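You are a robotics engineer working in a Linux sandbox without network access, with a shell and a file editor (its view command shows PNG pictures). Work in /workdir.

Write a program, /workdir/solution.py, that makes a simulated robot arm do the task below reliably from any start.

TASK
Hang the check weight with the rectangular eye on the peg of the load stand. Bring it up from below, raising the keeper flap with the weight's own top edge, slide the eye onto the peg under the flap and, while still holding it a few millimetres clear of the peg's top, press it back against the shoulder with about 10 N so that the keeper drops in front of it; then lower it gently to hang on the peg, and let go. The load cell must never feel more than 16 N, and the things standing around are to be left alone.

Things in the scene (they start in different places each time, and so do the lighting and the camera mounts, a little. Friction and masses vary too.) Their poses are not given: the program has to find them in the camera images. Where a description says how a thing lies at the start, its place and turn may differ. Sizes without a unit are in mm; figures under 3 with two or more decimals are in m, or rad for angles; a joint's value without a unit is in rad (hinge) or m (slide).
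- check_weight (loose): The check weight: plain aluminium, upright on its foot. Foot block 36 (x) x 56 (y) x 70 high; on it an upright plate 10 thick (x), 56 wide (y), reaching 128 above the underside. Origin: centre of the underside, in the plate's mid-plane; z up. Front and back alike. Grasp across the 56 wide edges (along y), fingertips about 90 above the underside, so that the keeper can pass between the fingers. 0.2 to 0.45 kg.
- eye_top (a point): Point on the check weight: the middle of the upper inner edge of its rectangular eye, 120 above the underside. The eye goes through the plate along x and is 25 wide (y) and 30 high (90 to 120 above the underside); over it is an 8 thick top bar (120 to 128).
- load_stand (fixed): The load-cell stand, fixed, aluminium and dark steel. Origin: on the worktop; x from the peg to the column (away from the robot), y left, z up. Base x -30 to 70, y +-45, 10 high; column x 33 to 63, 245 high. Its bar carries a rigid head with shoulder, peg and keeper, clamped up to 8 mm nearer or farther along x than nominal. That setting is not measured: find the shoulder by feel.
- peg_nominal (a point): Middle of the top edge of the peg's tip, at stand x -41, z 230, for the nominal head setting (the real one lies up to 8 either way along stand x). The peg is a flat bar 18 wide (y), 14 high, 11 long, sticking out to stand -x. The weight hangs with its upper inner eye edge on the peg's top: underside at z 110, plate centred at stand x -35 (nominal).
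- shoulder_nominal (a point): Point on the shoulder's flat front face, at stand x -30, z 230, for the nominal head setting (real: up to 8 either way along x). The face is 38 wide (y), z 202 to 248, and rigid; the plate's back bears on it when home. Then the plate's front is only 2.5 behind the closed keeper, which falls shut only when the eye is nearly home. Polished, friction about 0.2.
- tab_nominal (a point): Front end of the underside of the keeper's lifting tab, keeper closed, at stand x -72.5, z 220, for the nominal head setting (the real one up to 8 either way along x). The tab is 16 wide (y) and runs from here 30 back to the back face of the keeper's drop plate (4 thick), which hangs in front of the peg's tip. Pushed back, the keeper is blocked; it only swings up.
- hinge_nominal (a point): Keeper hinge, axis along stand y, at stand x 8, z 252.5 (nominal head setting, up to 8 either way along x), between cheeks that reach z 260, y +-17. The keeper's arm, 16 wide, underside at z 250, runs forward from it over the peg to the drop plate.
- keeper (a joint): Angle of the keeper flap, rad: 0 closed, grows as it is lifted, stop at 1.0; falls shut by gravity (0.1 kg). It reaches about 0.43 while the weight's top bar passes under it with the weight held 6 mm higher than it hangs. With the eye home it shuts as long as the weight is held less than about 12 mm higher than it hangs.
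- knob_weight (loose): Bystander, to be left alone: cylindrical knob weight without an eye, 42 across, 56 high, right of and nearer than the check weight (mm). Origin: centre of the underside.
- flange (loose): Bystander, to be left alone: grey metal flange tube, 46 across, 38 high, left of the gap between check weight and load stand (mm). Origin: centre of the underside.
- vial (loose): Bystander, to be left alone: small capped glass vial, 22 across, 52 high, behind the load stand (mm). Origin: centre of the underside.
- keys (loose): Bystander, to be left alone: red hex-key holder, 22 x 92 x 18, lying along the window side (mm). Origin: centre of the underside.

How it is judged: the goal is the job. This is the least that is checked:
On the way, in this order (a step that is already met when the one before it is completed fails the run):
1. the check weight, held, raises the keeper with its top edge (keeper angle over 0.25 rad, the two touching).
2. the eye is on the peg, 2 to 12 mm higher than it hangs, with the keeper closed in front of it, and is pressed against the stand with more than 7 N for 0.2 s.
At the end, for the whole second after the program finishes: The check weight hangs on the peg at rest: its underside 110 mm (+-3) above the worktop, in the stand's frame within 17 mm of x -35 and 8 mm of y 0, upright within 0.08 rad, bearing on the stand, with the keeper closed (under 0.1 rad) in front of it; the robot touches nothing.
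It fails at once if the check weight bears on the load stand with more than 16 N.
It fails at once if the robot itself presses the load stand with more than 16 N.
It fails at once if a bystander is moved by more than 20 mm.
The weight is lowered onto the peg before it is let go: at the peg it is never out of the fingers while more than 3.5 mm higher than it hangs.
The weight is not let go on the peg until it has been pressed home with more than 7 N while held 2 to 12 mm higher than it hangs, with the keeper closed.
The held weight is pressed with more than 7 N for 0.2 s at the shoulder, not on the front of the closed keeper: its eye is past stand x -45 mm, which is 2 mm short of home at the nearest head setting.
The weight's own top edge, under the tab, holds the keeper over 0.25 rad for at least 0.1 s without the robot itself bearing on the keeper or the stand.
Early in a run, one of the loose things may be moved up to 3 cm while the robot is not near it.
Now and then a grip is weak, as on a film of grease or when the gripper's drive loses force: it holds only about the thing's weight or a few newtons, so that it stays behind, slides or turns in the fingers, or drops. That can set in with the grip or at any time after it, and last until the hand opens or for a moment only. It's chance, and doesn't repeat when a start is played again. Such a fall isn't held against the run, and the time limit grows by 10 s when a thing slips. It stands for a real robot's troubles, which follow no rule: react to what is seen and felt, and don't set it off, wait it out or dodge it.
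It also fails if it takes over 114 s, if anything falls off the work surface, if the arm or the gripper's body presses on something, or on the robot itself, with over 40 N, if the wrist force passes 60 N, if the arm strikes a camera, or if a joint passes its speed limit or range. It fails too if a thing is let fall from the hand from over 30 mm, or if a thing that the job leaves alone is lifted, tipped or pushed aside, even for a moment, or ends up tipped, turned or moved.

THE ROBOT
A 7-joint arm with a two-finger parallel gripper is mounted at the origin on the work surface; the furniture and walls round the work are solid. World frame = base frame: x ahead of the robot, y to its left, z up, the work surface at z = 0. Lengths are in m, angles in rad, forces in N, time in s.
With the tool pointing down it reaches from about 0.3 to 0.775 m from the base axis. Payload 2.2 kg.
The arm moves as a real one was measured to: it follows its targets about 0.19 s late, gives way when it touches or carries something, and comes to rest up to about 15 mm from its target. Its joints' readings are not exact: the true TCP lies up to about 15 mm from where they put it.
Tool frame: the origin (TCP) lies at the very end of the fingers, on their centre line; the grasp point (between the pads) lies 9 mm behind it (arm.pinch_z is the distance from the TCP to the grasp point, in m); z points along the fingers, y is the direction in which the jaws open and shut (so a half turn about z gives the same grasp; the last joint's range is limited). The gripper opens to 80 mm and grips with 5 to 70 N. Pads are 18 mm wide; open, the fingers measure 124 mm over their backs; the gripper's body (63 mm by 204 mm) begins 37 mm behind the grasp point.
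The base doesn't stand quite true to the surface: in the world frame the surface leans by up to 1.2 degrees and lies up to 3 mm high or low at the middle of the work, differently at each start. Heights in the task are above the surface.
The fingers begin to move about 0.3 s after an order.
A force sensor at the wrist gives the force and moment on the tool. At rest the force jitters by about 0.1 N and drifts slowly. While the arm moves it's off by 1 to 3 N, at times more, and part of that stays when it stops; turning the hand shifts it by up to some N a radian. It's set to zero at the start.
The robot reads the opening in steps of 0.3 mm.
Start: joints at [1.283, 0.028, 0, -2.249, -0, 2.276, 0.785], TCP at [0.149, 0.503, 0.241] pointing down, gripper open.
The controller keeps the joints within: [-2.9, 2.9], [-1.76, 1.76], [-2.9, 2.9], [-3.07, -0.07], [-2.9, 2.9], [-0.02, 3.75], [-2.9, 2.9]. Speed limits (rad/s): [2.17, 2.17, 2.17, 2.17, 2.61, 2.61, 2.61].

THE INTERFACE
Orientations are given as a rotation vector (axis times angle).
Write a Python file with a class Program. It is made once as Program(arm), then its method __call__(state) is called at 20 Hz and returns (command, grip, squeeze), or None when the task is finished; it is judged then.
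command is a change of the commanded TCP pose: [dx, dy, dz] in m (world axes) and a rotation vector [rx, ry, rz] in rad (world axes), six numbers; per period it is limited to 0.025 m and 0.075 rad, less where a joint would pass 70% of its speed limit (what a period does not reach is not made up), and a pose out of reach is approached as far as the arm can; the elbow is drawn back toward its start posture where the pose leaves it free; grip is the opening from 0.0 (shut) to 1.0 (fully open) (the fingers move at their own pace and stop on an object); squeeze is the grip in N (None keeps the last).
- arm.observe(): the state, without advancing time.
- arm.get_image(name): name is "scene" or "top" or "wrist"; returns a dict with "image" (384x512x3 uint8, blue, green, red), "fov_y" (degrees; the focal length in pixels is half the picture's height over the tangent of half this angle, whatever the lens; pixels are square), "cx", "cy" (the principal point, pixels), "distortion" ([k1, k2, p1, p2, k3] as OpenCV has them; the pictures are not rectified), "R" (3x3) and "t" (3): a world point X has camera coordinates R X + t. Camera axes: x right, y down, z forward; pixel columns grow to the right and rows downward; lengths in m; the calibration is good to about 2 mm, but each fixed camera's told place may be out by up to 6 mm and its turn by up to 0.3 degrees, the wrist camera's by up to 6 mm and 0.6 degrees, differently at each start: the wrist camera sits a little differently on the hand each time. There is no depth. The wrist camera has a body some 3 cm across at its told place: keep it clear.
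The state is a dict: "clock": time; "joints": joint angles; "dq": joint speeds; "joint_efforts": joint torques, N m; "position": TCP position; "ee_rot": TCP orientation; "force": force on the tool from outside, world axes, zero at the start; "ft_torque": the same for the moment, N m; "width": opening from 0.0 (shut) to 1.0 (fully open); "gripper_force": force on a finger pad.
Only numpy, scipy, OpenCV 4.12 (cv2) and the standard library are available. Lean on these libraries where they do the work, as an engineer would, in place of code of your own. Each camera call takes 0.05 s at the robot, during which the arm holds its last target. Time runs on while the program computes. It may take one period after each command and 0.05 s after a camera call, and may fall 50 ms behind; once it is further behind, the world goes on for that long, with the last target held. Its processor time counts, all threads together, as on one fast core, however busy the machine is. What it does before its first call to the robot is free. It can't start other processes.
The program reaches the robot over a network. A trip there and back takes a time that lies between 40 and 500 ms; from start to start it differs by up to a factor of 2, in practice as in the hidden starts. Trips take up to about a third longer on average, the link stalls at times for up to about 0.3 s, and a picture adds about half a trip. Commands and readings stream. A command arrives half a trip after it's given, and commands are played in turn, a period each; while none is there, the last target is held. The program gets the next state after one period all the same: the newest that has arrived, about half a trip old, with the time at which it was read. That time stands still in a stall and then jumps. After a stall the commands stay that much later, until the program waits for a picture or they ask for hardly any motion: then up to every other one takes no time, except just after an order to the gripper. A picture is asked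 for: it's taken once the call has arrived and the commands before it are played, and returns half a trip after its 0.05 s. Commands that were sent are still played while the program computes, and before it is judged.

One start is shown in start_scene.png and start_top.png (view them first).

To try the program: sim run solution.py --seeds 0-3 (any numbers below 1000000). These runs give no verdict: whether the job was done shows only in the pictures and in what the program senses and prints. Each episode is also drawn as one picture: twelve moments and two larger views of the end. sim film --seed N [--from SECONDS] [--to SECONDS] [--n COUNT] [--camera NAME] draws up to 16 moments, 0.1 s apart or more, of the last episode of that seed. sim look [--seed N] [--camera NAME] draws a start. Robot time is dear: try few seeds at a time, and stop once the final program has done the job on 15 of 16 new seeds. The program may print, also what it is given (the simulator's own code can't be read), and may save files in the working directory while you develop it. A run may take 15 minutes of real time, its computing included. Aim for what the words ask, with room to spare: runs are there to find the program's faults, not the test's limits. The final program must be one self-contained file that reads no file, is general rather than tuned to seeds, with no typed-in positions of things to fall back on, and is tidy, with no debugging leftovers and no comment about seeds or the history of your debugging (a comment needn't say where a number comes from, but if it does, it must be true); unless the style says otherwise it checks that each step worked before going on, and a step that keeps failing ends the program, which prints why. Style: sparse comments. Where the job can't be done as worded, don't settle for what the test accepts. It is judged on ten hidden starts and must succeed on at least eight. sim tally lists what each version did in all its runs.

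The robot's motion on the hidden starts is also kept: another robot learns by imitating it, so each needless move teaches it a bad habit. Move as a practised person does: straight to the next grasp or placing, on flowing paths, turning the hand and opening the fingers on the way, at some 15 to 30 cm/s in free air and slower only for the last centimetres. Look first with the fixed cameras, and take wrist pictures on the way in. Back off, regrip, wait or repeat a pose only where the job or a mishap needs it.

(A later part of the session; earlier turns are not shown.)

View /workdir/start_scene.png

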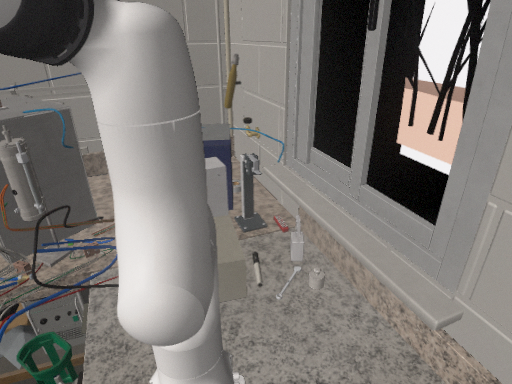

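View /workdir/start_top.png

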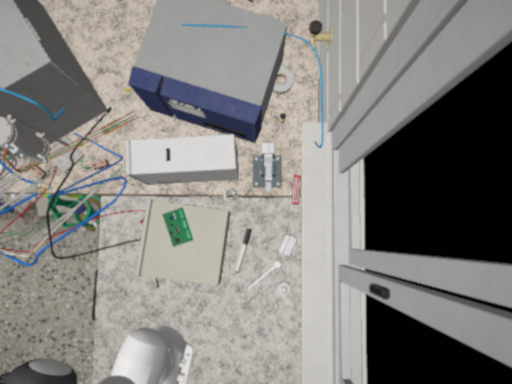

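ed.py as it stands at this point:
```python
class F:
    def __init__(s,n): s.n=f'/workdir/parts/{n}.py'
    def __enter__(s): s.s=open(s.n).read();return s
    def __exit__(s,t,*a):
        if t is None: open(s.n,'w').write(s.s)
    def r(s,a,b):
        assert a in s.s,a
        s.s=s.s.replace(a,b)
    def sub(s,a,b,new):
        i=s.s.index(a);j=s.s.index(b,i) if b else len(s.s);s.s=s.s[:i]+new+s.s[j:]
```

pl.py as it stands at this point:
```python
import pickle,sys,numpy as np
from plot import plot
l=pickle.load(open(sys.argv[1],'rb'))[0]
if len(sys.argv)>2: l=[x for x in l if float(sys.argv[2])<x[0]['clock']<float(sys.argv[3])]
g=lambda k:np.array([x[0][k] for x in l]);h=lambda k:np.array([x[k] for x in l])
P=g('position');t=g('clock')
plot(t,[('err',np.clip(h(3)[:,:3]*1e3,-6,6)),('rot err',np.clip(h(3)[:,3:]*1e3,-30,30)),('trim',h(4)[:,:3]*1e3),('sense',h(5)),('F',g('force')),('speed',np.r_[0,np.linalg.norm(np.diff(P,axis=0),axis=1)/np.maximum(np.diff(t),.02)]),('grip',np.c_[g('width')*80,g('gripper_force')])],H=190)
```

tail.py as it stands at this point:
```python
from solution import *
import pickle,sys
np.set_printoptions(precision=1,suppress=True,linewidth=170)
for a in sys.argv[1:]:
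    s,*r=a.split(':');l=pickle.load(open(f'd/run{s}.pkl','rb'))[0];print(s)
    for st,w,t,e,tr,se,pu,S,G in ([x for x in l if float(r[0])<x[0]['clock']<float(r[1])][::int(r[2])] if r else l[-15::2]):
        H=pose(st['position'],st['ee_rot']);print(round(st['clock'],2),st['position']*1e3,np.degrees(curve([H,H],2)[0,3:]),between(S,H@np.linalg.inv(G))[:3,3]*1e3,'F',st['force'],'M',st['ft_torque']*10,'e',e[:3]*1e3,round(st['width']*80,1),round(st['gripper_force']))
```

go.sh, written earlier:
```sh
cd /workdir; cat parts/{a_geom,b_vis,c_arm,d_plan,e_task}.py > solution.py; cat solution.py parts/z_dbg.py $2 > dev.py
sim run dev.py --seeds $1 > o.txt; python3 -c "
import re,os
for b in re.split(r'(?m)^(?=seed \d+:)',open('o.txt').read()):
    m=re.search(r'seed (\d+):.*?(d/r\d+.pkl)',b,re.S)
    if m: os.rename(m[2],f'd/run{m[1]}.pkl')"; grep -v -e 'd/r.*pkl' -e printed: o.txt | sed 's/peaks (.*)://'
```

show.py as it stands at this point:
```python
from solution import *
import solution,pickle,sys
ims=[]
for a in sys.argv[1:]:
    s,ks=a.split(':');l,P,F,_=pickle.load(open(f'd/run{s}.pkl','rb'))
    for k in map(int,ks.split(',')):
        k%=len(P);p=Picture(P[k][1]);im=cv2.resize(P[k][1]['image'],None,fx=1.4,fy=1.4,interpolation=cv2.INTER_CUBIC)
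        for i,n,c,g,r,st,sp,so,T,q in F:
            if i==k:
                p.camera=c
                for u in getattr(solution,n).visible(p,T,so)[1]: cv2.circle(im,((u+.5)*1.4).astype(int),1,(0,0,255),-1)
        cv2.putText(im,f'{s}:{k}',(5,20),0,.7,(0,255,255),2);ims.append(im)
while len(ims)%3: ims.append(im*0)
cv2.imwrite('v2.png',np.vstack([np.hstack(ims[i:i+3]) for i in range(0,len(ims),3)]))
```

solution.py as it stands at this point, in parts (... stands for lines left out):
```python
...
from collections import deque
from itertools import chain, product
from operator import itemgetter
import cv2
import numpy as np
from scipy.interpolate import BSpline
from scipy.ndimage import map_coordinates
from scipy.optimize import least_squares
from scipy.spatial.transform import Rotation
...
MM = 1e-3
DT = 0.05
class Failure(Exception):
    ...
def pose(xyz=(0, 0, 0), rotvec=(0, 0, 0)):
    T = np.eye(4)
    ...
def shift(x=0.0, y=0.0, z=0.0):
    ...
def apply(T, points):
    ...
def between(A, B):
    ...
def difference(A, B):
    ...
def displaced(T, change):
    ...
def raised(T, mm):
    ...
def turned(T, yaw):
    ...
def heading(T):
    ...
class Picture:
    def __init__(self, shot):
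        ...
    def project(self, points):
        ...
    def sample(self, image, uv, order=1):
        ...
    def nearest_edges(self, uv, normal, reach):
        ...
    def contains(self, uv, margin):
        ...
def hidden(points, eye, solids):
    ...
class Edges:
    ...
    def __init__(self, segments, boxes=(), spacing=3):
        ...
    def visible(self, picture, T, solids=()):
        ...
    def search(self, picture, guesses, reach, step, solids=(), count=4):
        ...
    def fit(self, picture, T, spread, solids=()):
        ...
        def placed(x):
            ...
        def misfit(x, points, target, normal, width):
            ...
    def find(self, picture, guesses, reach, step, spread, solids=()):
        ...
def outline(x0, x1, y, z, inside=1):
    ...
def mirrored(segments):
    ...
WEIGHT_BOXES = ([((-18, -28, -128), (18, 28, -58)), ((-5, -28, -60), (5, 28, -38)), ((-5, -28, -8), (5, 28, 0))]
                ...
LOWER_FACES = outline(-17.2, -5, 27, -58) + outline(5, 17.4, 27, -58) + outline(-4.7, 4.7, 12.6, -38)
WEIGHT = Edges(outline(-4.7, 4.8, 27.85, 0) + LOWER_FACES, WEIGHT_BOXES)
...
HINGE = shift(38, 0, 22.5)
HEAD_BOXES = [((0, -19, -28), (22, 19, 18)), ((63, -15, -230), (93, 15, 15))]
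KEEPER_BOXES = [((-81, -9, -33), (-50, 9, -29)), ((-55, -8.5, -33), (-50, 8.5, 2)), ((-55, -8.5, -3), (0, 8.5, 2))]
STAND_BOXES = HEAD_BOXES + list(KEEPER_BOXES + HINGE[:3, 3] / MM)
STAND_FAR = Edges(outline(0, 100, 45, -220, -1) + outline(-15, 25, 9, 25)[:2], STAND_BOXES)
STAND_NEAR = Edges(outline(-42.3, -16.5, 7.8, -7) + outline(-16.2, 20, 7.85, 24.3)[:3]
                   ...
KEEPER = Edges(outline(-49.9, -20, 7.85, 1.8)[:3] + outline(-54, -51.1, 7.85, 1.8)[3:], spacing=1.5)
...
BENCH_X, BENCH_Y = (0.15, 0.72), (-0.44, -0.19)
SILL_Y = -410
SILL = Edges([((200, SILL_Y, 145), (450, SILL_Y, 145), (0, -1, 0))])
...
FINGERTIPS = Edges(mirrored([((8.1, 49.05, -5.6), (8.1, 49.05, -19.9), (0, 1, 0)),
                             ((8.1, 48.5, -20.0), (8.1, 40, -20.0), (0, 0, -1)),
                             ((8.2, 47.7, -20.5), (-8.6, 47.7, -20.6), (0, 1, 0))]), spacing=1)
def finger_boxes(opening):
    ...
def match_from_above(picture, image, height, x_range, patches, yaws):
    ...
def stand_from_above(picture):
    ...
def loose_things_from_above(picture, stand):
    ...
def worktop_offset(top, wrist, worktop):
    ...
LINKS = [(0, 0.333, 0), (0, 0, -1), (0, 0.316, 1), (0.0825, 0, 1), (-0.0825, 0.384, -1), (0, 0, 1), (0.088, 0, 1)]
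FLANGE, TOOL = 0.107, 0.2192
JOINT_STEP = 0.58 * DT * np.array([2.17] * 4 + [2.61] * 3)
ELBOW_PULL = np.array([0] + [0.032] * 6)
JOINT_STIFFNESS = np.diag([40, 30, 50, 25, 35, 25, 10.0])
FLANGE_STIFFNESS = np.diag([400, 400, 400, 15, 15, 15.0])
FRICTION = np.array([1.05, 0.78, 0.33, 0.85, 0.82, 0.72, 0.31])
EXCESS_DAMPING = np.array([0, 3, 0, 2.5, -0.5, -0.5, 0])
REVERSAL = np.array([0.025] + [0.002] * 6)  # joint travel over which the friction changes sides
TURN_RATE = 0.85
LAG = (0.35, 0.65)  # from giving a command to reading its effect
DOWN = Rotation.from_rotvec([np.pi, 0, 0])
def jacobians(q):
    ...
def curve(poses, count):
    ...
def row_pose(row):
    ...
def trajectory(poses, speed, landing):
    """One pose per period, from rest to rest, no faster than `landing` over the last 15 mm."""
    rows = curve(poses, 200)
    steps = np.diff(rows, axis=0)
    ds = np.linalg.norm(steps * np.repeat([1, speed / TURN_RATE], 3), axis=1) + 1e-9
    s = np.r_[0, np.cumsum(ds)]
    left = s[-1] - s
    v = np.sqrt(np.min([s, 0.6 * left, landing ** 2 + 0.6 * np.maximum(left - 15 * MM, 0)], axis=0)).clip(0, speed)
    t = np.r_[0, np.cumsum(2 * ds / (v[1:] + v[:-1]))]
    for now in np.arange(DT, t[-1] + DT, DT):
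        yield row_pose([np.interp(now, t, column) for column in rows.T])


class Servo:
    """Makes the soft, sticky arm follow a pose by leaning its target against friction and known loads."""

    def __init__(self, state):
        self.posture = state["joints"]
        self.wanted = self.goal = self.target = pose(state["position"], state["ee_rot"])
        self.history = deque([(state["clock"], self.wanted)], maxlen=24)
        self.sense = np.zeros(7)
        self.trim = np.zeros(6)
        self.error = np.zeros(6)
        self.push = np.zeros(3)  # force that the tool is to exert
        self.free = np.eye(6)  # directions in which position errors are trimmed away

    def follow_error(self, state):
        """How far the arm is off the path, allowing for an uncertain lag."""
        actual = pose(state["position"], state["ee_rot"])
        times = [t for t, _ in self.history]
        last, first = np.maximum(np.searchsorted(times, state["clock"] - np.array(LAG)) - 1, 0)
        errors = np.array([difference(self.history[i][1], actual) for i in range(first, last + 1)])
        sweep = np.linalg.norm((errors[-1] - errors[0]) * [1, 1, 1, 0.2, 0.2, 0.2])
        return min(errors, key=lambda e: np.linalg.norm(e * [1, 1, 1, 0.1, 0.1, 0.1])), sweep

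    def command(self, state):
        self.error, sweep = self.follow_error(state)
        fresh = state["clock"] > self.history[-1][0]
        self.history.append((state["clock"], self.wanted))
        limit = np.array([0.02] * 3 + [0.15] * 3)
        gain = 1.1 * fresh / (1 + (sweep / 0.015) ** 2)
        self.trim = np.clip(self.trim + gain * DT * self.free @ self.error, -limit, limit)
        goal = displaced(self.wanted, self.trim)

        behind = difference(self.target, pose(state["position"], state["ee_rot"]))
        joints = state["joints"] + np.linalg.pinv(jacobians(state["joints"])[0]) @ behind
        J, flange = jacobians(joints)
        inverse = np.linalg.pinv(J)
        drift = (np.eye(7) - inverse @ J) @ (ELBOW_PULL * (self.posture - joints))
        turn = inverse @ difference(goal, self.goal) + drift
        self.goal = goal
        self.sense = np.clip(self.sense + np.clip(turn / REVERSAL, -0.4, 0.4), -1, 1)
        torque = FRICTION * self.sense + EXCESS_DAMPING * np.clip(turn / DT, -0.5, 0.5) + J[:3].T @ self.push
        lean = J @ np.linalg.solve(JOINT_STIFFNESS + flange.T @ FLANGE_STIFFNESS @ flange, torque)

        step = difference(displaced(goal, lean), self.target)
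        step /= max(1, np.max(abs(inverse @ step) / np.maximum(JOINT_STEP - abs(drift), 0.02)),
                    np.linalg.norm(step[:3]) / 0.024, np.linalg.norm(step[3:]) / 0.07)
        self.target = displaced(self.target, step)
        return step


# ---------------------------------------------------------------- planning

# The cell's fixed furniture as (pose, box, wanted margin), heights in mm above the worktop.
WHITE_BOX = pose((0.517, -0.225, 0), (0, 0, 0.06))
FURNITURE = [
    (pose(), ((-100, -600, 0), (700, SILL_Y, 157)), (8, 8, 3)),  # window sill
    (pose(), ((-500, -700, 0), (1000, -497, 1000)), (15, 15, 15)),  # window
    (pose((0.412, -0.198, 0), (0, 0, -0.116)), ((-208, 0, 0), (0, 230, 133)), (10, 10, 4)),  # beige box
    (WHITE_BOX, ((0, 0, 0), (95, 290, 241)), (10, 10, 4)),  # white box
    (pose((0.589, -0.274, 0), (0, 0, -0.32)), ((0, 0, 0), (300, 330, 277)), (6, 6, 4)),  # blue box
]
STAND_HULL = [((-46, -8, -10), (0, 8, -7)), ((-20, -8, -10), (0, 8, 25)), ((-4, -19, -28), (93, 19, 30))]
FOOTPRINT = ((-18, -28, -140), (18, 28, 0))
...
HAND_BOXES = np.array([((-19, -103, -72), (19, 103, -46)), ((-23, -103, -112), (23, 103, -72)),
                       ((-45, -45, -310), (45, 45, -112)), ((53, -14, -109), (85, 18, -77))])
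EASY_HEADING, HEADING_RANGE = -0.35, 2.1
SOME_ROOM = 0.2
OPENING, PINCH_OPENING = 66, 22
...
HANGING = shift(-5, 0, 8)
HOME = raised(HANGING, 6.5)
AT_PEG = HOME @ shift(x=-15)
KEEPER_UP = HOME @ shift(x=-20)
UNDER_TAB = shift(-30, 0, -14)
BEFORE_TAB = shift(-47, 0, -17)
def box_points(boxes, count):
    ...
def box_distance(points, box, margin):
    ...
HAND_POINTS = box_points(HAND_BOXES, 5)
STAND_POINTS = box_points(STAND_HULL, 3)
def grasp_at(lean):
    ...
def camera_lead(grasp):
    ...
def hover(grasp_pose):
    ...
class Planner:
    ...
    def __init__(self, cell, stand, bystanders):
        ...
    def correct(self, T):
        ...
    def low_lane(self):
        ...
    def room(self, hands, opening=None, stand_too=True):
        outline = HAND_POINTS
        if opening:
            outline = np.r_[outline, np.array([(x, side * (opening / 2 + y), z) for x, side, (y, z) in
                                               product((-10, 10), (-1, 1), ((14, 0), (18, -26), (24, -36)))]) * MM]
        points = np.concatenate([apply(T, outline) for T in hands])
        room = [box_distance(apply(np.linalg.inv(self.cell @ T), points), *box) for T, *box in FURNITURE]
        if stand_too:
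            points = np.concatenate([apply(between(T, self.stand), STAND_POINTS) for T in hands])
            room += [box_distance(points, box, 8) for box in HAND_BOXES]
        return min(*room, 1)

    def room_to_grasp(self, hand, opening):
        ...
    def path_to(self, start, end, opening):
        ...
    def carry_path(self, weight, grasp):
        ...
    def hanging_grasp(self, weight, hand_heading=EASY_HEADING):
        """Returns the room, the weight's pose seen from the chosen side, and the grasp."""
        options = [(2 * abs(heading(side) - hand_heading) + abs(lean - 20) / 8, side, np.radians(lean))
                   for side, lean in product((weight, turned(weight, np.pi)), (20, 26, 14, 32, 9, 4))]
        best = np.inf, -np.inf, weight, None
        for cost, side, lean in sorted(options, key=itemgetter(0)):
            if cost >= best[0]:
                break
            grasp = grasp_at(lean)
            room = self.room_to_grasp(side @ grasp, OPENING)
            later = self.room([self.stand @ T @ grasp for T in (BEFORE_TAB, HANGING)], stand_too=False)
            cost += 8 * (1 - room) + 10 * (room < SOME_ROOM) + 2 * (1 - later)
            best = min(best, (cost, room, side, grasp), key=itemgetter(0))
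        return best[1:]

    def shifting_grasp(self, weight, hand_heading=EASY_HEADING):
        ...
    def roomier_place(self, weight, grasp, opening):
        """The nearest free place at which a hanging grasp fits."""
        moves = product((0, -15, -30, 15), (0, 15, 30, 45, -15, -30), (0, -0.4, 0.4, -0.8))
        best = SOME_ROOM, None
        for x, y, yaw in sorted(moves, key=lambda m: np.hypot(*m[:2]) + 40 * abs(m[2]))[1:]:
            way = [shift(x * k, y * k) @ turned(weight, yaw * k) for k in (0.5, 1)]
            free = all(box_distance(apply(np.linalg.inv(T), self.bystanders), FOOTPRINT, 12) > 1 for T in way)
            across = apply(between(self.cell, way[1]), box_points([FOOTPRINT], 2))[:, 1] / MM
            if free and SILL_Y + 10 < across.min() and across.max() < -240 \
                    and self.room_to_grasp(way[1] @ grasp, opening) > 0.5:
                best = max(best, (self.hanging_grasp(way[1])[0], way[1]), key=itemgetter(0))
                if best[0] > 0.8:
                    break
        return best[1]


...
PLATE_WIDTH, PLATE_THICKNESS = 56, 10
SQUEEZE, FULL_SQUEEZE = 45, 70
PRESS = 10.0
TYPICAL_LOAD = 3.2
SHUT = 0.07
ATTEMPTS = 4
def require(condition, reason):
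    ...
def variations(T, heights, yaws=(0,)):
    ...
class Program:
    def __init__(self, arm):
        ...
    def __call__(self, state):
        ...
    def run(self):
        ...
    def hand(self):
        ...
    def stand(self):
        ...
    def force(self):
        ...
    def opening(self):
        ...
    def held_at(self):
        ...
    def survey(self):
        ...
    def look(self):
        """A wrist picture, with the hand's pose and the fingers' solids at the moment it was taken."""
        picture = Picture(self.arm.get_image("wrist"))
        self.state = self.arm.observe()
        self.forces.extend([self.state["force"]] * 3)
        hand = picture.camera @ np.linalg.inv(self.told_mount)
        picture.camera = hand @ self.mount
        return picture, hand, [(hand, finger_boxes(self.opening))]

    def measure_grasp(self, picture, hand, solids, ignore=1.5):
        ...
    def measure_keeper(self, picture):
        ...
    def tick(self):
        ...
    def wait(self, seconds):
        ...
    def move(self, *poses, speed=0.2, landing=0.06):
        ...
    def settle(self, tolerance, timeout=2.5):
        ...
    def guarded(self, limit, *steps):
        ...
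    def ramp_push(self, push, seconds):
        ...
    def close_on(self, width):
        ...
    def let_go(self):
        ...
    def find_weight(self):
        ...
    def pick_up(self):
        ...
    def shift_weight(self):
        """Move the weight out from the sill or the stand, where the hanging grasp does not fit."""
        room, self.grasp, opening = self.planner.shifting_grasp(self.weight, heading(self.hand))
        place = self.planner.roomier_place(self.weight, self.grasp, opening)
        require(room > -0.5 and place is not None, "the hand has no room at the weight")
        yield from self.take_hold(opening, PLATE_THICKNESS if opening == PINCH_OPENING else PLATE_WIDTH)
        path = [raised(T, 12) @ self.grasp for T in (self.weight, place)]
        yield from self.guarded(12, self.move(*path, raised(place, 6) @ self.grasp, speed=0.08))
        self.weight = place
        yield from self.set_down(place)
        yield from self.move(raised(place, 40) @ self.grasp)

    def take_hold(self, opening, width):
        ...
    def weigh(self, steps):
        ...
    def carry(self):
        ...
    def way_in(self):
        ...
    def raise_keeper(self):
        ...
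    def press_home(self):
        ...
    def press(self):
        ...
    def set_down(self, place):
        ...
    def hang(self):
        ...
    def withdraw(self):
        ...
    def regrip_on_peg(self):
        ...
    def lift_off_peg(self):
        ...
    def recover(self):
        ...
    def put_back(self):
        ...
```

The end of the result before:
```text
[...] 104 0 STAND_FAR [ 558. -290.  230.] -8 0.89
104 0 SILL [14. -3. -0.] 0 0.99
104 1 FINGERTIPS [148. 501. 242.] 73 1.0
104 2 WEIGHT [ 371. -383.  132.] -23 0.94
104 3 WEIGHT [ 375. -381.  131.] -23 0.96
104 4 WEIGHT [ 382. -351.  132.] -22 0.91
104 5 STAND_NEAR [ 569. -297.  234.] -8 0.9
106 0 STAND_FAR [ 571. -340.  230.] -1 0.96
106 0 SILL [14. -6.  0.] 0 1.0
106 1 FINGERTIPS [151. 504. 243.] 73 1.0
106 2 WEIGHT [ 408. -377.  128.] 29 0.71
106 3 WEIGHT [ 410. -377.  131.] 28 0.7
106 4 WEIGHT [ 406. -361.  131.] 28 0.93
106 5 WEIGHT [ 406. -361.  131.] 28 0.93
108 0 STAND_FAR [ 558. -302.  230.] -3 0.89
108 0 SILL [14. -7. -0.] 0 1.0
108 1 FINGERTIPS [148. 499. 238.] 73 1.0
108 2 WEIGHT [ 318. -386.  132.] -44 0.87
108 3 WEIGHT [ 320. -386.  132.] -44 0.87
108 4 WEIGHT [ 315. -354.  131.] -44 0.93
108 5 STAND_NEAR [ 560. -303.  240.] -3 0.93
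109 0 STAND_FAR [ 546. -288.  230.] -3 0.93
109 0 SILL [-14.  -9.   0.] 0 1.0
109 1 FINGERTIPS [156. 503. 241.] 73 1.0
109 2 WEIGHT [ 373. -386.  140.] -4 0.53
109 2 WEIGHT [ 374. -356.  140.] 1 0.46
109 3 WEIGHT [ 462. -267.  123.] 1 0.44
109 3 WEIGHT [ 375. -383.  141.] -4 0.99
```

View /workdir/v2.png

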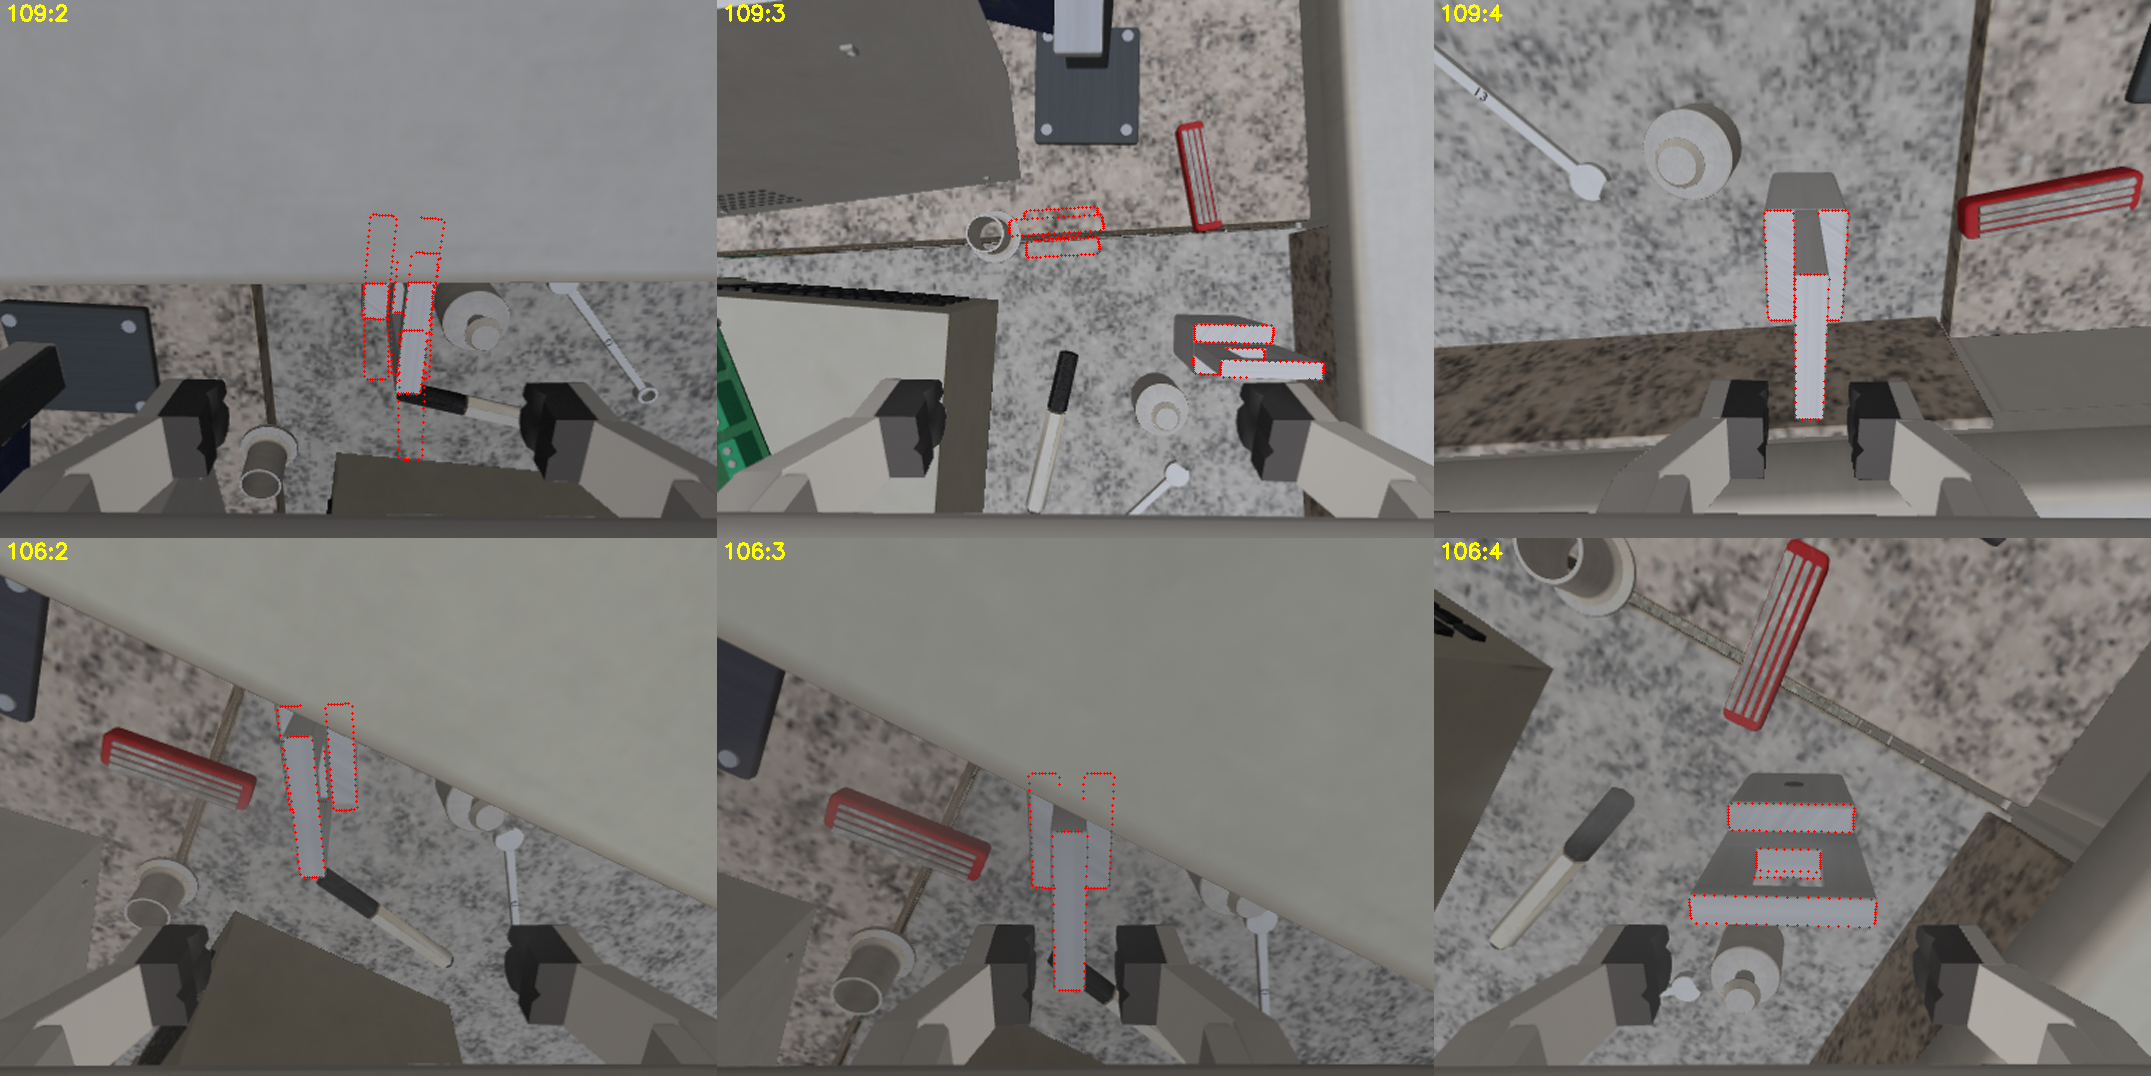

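```bash
cd /workdir; python3 - <<'E'
from ed import F
with F('d_plan') as f:
    f.r("WHITE_BOX = ","SILL_BOX = ((-100, -600, 0), (700, SILL_Y, 157))\nWHITE_BOX = ")
    f.r("(pose(), ((-100, -600, 0), (700, SILL_Y, 157)), (8, 8, 3)),  # window sill","(pose(), SILL_BOX, (8, 8, 3)),")
    f.r("(10, 10, 4)),  # white box","(10, 10, 4)),")
    f.r("(18, -26), (24, -36)","(19, -26), (26, -36)")
    f.r("(0, 15, 30, 45, -15, -30)","(0, 15, 30, 45, 55, -15, -30)")
    f.r('''                best = max(best, (self.hanging_grasp(way[1])[0], way[1]), key=itemgetter(0))
''','''                room, side, next_grasp = self.hanging_grasp(way[1])
                room = min(room, self.room_to_grasp(shift(y=-8) @ side @ next_grasp, OPENING))
                best = max(best, (room, way[1]), key=itemgetter(0))
''')
    f.r("at which a hanging grasp fits.","at which a hanging grasp fits with room to spare.")
    f.r("best = np.inf, -np.inf, weight, None","best = np.inf, -np.inf, weight, grasp_at(0)")
with F('e_task') as f:
    f.r("[(hand, finger_boxes(self.opening))]","[(hand, finger_boxes(self.opening)), (self.planner.cell, [SILL_BOX])]")
    f.r("with the hand's pose and the fingers' solids at the moment it was taken","the hand's pose at that moment, and the solids that may block the view")
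    import re
    f.s=re.sub(r"(_|hand), fingers = ",r"\1, screens = ",f.s);f.s=re.sub(r", fingers(\)| \+)",r", screens\1",f.s)
    f.r("        yield from self.take_hold(opening, PLATE_T","        change = between(self.weight, place)\n        yield from self.take_hold(opening, PLATE_T")
    f.r("        path = [raised(T, 12)","        place = self.weight @ change\n        path = [raised(T, 12)")
E
bash go.sh 106,109,0,1,24 | grep -v drawn; grep -n fingers solution.py; awk 'length>120' solution.py
```

```text
seed 106: ran (43.53 s, 1.24 s of it while the program computed)
   {'wrist_N': 9.71, 'joint_speed': 0.68}
    SHIFT
    released [-152.2   15.3 -105.1] [-0.9  1.4  4.7]
    lean 4 dgrasp [-0.7  0.  -0.9] load 3.5
    keeper 0.31 [-25.    1.3  11.8] [-0.1 -0.4 -0.7]
    keeper -0.04 [-5.9  0.1 15.4] [-9.6  0.3  1.2]
      fit 7 WEIGHT [ 560.  -343.7  252.2   -0.5   -1.    -0.7] 0.56
    released [-6.3  0.4  8.1] [-1.   0.2  4.4]
    keeper -0.08 [-69.9   0.7  33.7] [-0.2 -0.6  3.8]
    The weight hangs on the peg behind the closed keeper.
seed 109: ran (54.73 s, 2.52 s of it while the program computed)
   {'wrist_N': 10.65, 'joint_speed': 0.61}
    SHIFT
    released [-151.6  -57.  -106.6] [0.4 0.1 3.8]
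    Attempt 1: the weight slid in the fingers on the way.
    released [-153.9  -57.5 -107.6] [-0.5 -0.   5.7]
    lean 9 dgrasp [-0.  -0.1  1.1] load 3.9
    keeper 0.36 [-23.6   1.8  13.8] [ 0.4  0.2 -0.7]
    keeper -0.02 [-4.8 -0.3 15.5] [-9.7  1.2  0.4]
    released [-7.2 -2.7  7.3] [-0.2 -0.2  4.5]
    keeper 0.02 [-65.6   2.1  34.9] [-0.2  0.   4.2]
    The weight hangs on the peg behind the closed keeper.
seed 0: ran (27.56 s, 1.04 s of it while the program computed)
   {'wrist_N': 10.08, 'joint_speed': 0.53}
    lean 20 dgrasp [-0.2  0.   0.3] load 4.0
    keeper 0.40 [-24.8   0.3  12.6] [-0.3  0.2 -0.7]
    keeper -0.09 [-6.   0.2 15.4] [-9.3  2.   0.9]
    released [-7.6  0.5  7. ] [0.2 0.4 4.7]
    keeper -0.09 [-45.3  -0.   35.6] [-0.1 -0.   4.4]
    The weight hangs on the peg behind the closed keeper.
seed 1: ran (34.73 s, 1.01 s of it while the program computed)
   {'wrist_N': 10.46, 'joint_speed': 0.37}
    lean 9 dgrasp [ 1.  -0.2 -2.3] load 2.6
    keeper 0.35 [-24.2   0.8  12.9] [ 0.   0.4 -0.3]
    keeper -0.06 [-5.5 -0.2 15.8] [-10.1  -1.5   1.8]
    released [-5.8  0.4  8.5] [-0.3  0.8  3.4]
    keeper -0.08 [-65.5   0.1  33.5] [-0.2  0.   2.7]
    The weight hangs on the peg behind the closed keeper.
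seed 24: ran (41.78 s, 1.07 s of it while the program computed)
   {'wrist_N': 9.77, 'joint_speed': 0.62}
    SHIFT
    released [-129.5  -23.3 -105.3] [-0.4  0.9  6.2]
    lean 20 dgrasp [-0.2 -0.2  1.6] load 2.2
    keeper 0.38 [-24.6   0.9  12.4] [ 0.   0.1 -0.8]
    keeper -0.04 [-5.4 -0.  15.7] [-9.5 -0.1  1.1]
    released [-6.4  0.4  8. ] [0.2 0.4 3.3]
    keeper -0.02 [-46.   -0.4  35.2] [-0.1 -0.   2. ]
    The weight hangs on the peg behind the closed keeper.
5 run
702:        require(match > 0.45, "the weight is not seen in the fingers")
723:            raise Failure("the weight slipped out of the fingers")
757:        self.grip = max(width - 11, 0) / 80  # should the weight escape, the fingers stop short of the stand's head
763:        require(abs(self.opening - width) < 4, "the fingers did not close on the weight")
776:        raise Failure("the fingers do not open")
827:        require(match > 0.5, "the weight is not seen below the fingers")
856:        require(slid < 4, "the weight slid in the fingers on the way")
896:            require(beyond < 9, "the weight slides in the fingers when it is pressed")
934:        """Leave the stand with open fingers and see whether the weight hangs there."""
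```

```bash
cd /workdir; python3 show.py 109:4,5,8 106:7 1:3,4; python3 pl.py d/run109.pkl 15 56;python3 - <<'E'
from solution import *
import pickle
np.set_printoptions(precision=1,suppress=True,linewidth=170)
for s in (109,1):
  l,P,F,m=pickle.load(open(f'd/run{s}.pkl','rb'))
  for f in F:
    if f[1]=='WEIGHT': print(s,f[0],P[f[0]][2]['clock'],(f[8][:3,3]*1e3).round(),between(f[8],f[2]@np.linalg.inv(m))[:3,3]*1e3,round(f[9],2))
  for a,b in zip(l,l[1:]):
    if a[0]['gripper_force']<20<b[0]['gripper_force']: print('close',b[0]['clock'],b[3][:3]*1e3,b[8][:3,3]*1e3)
E
```

View /workdir/v.png

```text
109 2 7.5833 [ 373. -386.  141.] [15.5  3.6 33.3] 0.68
109 2 7.5833 [ 373. -386.  140.] [15.6  3.3 33.5] 0.68
109 3 11.3583 [ 375. -380.  135.] [ 0.7 -6.4 19.1] 0.89
109 4 21.6167 [ 388. -337.  136.] [ 2.6  1.3 13. ] 0.94
109 5 26.0167 [ 450. -291.  213.] [-0.   0.  -5.3] 0.89
109 6 32.925 [ 386. -339.  136.] [ 5.4 -1.9 55.2] 0.94
109 7 34.9333 [ 387. -336.  135.] [-1.3 -2.5 11.4] 0.96
109 8 39.4167 [ 454. -286.  214.] [ 1.4 -0.1 -9.6] 0.94
109 9 42.9167 [ 522. -282.  252.] [ 1.9 -0.1 -9.3] 0.8
109 10 48.6917 [ 540. -286.  255.] [ 1.2 -0.1 -9.8] 0.82
109 11 53.1167 [ 537. -288.  247.] [-56.    3.4  18.7] 0.88
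close 13.725 [ 0.6  0.4 -0.2] [  0.   0. -10.]
close 23.7833 [ 1.  -0.7 -0.4] [ 0.6  0.  -9.9]
close 37.1333 [-0.5  0.7 -1.1] [  1.4   0.  -10.7]
1 2 8.3333 [ 428. -375.  136.] [  3.9 -37.1  36.7] 0.87
1 3 10.9667 [ 429. -375.  133.] [ 1.4 -0.6 13.6] 0.97
1 4 20.55 [ 463. -311.  217.] [  2.5  -0.2 -12.9] 0.95
1 5 23.6167 [ 526. -294.  247.] [  2.8  -0.2 -12.9] 1.0
1 6 29.0083 [ 544. -292.  249.] [  2.   -0.1 -13.2] 0.69
1 7 33.125 [ 543. -292.  240.] [-56.2  -1.4  14.1] 0.85
close 14.9667 [ 1.4 -0.4  2.2] [  1.4   0.  -10.7]
```

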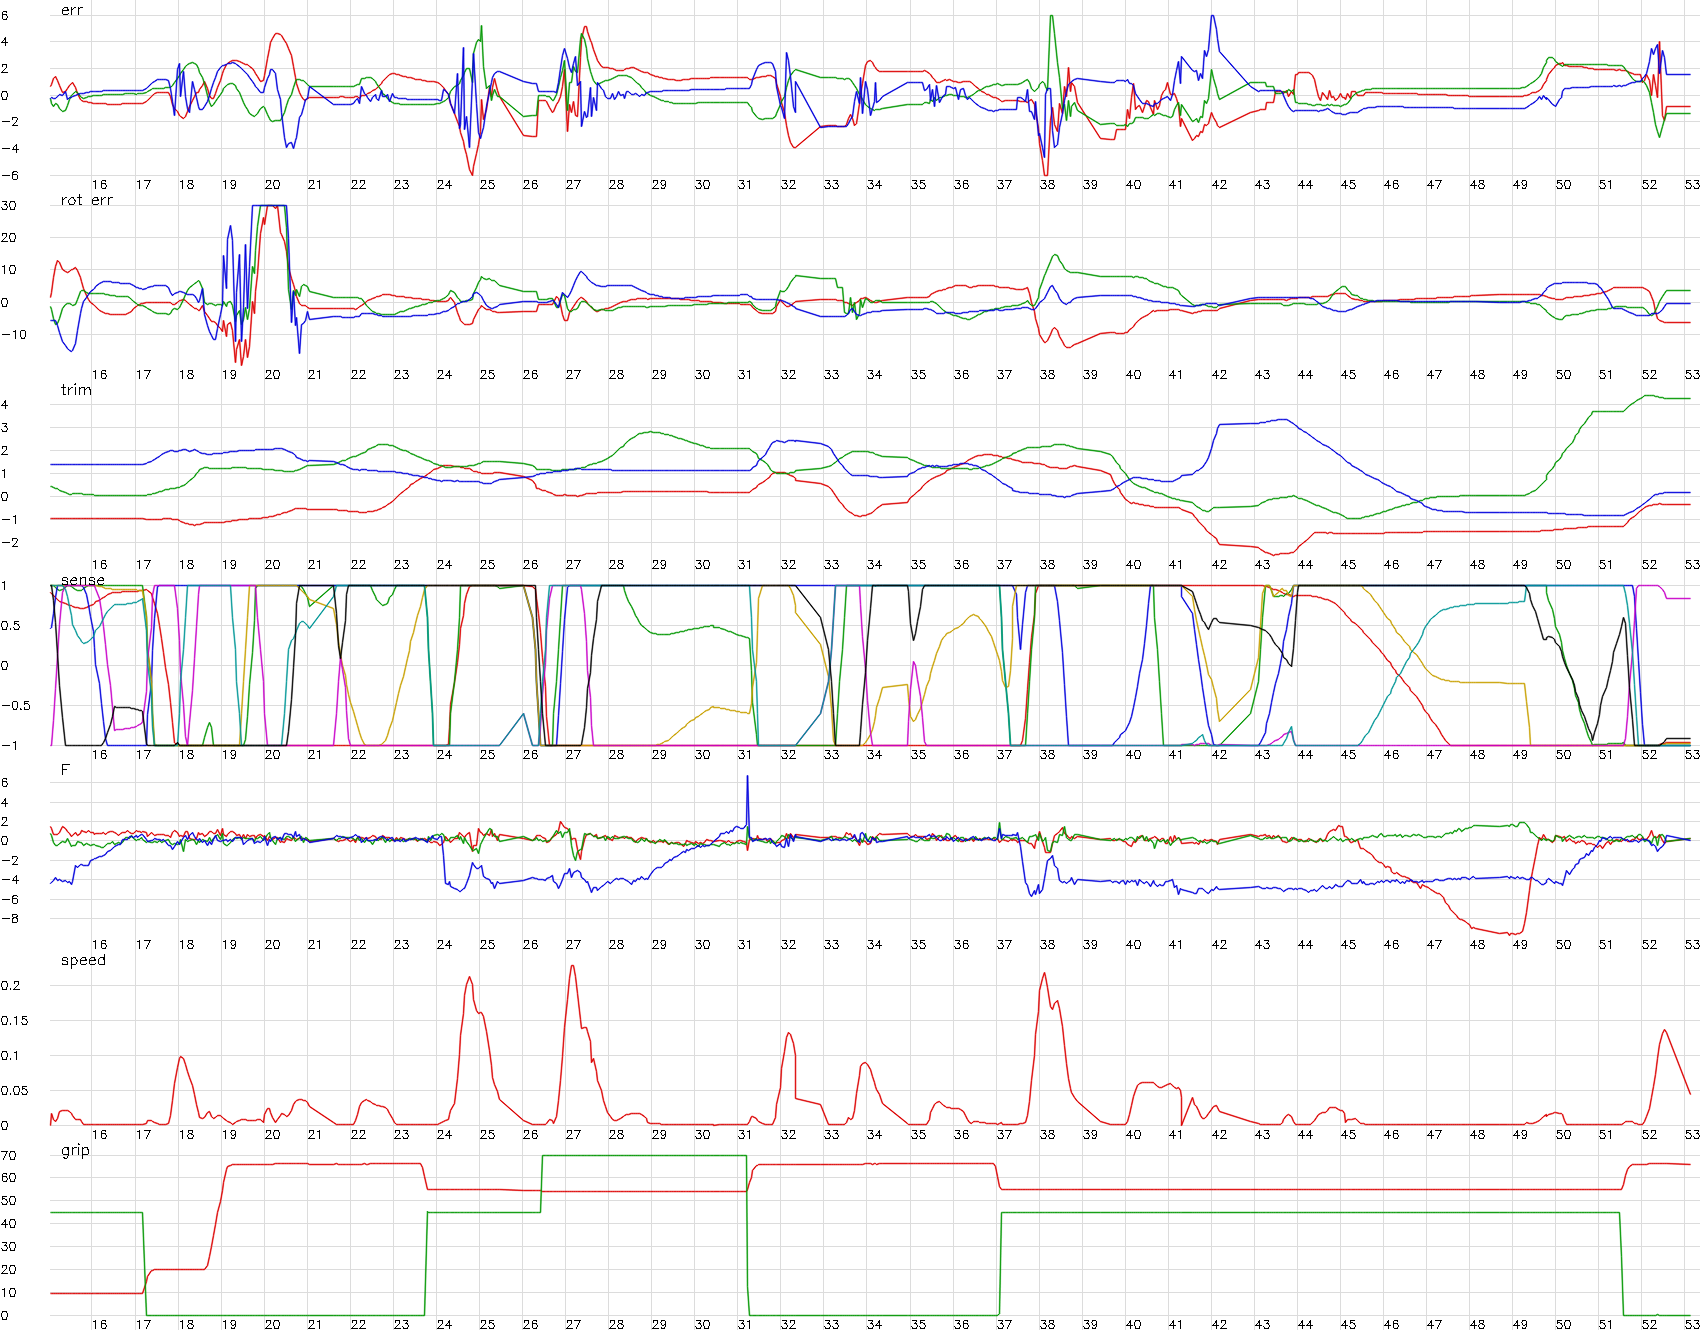

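```bash
cd /workdir; python3 tail.py 1:10:16:8; python3 - <<'E'
from ed import F
with F('b_vis') as f:
    f.r("HEAD_BOXES = [((0, -19, -28), (22, 19, 18)), ((63, -15, -230), (93, 15, 15))]","HEAD_BOXES = [((0, -19, -28), (22, 19, 18)), ((63, -15, -230), (93, 15, 15))] + mirrored([((5, 12, 10), (46, 18, 30))])")
with F('e_task') as f:
    f.r("            if match > 0.7:\n                break","            if match > 0.6:\n                break")
E
cat parts/{a_geom,b_vis,c_arm,d_plan,e_task}.py > solution.py; python3 - <<'E'
from solution import *
import pickle
for s in (0,1,24,100,101,103,104,106,107,108,109):
  l,P,F,m=pickle.load(open(f'd/run{s}.pkl','rb'));o=[]
  for i,n,c,g,r,st,sp,so,T,q in F:
    if n=='STAND_NEAR' or (n=='WEIGHT' and i>=len(P)-3):
        p=Picture(P[i][1]);p.camera=c;so=[(A,HEAD_BOXES if len(b)==2 else b) for A,b in so];T2,q2=globals()[n].find(p,g,r,st,sp,so);o.append('%.2f>%.2f(%.1f)'%(q,q2,np.linalg.norm((T-T2)[:3,3])*1e3))
  print(s,*o,[round(f[9],2).item() for f in F if f[1]=='KEEPER'])
E
```

```text
1
10.07 [ 429.1 -372.7  147. ] [-130.2   -9.8   -0.8] [-134.3  -56.1  -80.3] F [-0.7  1.9 -0.2] M [ 1.5 -2.1 -0.3] e [-2.2 -3.8  1.4] 66.1 0
10.99 [ 427.4 -375.6  147. ] [-129.6  -10.1   -0.7] [-136.5  -58.6  -80.3] F [-0.2  1.8 -0.1] M [ 1.5 -2.  -0.3] e [-0.5 -0.9  1.3] 66.1 0
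11.44 [ 427.5 -375.6  147. ] [-129.5  -10.1   -0.7] [-136.4  -58.6  -80.3] F [-0.2  1.6 -0.1] M [ 1.6 -2.1 -0.3] e [-0.5 -0.9  0.7] 66.1 0
11.82 [ 427.  -375.3  139.3] [-128.8  -10.4   -0.4] [-136.7  -58.1  -88. ] F [-0.6  1.8 -0.1] M [ 1.7 -2.  -0.3] e [ 0.4 -0.9 -1. ] 66.1 0
12.24 [ 426.8 -375.7  128.5] [-128.2  -10.7   -0.4] [-136.6  -58.4  -98.9] F [-0.8  2.5  1.4] M [ 2.3 -1.9 -0.3] e [ 0.8 -0.2 -0.3] 65.9 1
12.62 [ 427.2 -375.4  126. ] [-128.3  -10.8   -0.3] [-136.1  -58.  -101.3] F [-0.5  2.7  1.4] M [ 2.9 -2.2 -0.2] e [ 0.5 -0.6 -3.3] 65.9 0
13.05 [ 427.4 -375.1  125.9] [-128.7  -10.8   -0.2] [-135.8  -57.8 -101.5] F [-0.6  2.8  1.4] M [ 3.  -2.6  0. ] e [ 0.3 -0.8 -3.2] 65.9 1
13.43 [ 427.7 -375.   125.4] [-129.2  -10.9   -0.1] [-135.5  -57.7 -101.9] F [-0.3  3.1  1.4] M [ 3.3 -2.6  0. ] e [-0.  -1.  -2.7] 65.9 1
13.83 [ 427.8 -374.7  124.4] [-129.5  -10.9   -0. ] [-135.3  -57.5 -103. ] F [-0.1  3.3  1.5] M [ 3.5 -2.8  0.2] e [-0.1 -1.2 -1.7] 65.9 1
14.24 [ 427.7 -374.7  123.3] [-129.6  -10.9   -0. ] [-135.4  -57.4 -104.1] F [-0.3  3.7  1.7] M [ 3.6 -2.7  0.1] e [-0.  -1.3 -0.6] 65.9 1
14.64 [ 427.3 -374.5  121.6] [-129.6  -11.    -0.1] [-135.7  -57.2 -105.8] F [-0.4  3.2  1.2] M [ 3.  -2.7 -0. ] e [ 0.4 -1.4  1.1] 65.9 1
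15.05 [ 426.1 -375.8  120.5] [-129.7  -11.    -0.2] [-137.1  -58.2 -106.9] F [-0.5  2.9  3.2] M [ 4.3 -0.6 -0.7] e [ 1.6 -0.2  2.2] 55.1 45
15.45 [ 426.1 -375.8  120.5] [-129.7  -11.    -0.2] [-137.   -58.2 -106.8] F [-0.7  2.6  1.9] M [ 4.8 -0.3 -0.8] e [ 1.6 -0.1  2.2] 55.1 45
15.84 [ 428.6 -379.2  140.5] [-130.2  -11.2   -0.1] [-135.7  -62.1  -86.9] F [-1.   1.4 -3.7] M [ 2.8 -2.5 -0.5] e [-0.9  3.2 -2.2] 55.1 45
0 0.92>0.92(0.0) 0.97>0.97(0.0) 0.98>0.98(0.0) 0.81>0.81(0.0) [0.72, 0.9, 0.95]
1 0.97>0.97(0.0) 1.00>1.00(0.0) 0.69>0.89(0.2) 0.85>0.85(0.0) [0.81, 0.98, 0.95]
24 0.92>0.92(0.0) 1.00>1.00(0.0) 1.00>1.00(0.0) 0.94>0.94(0.0) [0.76, 0.84, 0.86]
100 0.82>0.82(0.0) 0.90>0.90(0.0) 0.98>0.98(0.0) 0.91>0.91(0.0) [0.76, 0.86, 0.88]
101 0.95>0.95(0.0) 0.82>0.82(0.0) 0.80>0.89(0.7) 0.90>0.90(0.0) [0.78, 0.9, 0.88]
103 0.99>0.99(0.0) 0.85>0.85(0.0) 0.69>0.89(0.0) 0.92>0.92(0.0) [0.76, 0.81, 0.76]
104 0.90>0.90(0.0) 0.96>0.96(0.0) 0.65>0.89(0.3) 0.84>0.84(0.0) [1.0, 0.95, 1.0]
106 0.96>0.96(0.0) 0.97>0.97(0.0) 0.56>0.78(0.1) 0.78>0.78(0.0) [0.93, 0.9, 0.91]
107 0.97>0.97(0.0) 0.96>0.96(0.0) 0.68>0.89(0.0) 0.76>0.76(0.0) [0.76, 0.9, 0.9]
108 0.93>0.93(0.0) 1.00>1.00(0.0) 0.78>0.87(0.2) 0.89>0.89(0.0) [0.95, 0.91, 0.9]
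109 0.93>0.93(0.0) 0.99>0.99(0.0) 0.80>0.79(0.0) 0.82>1.00(0.5) 0.88>0.88(0.0) [0.83, 0.81, 0.83]
```

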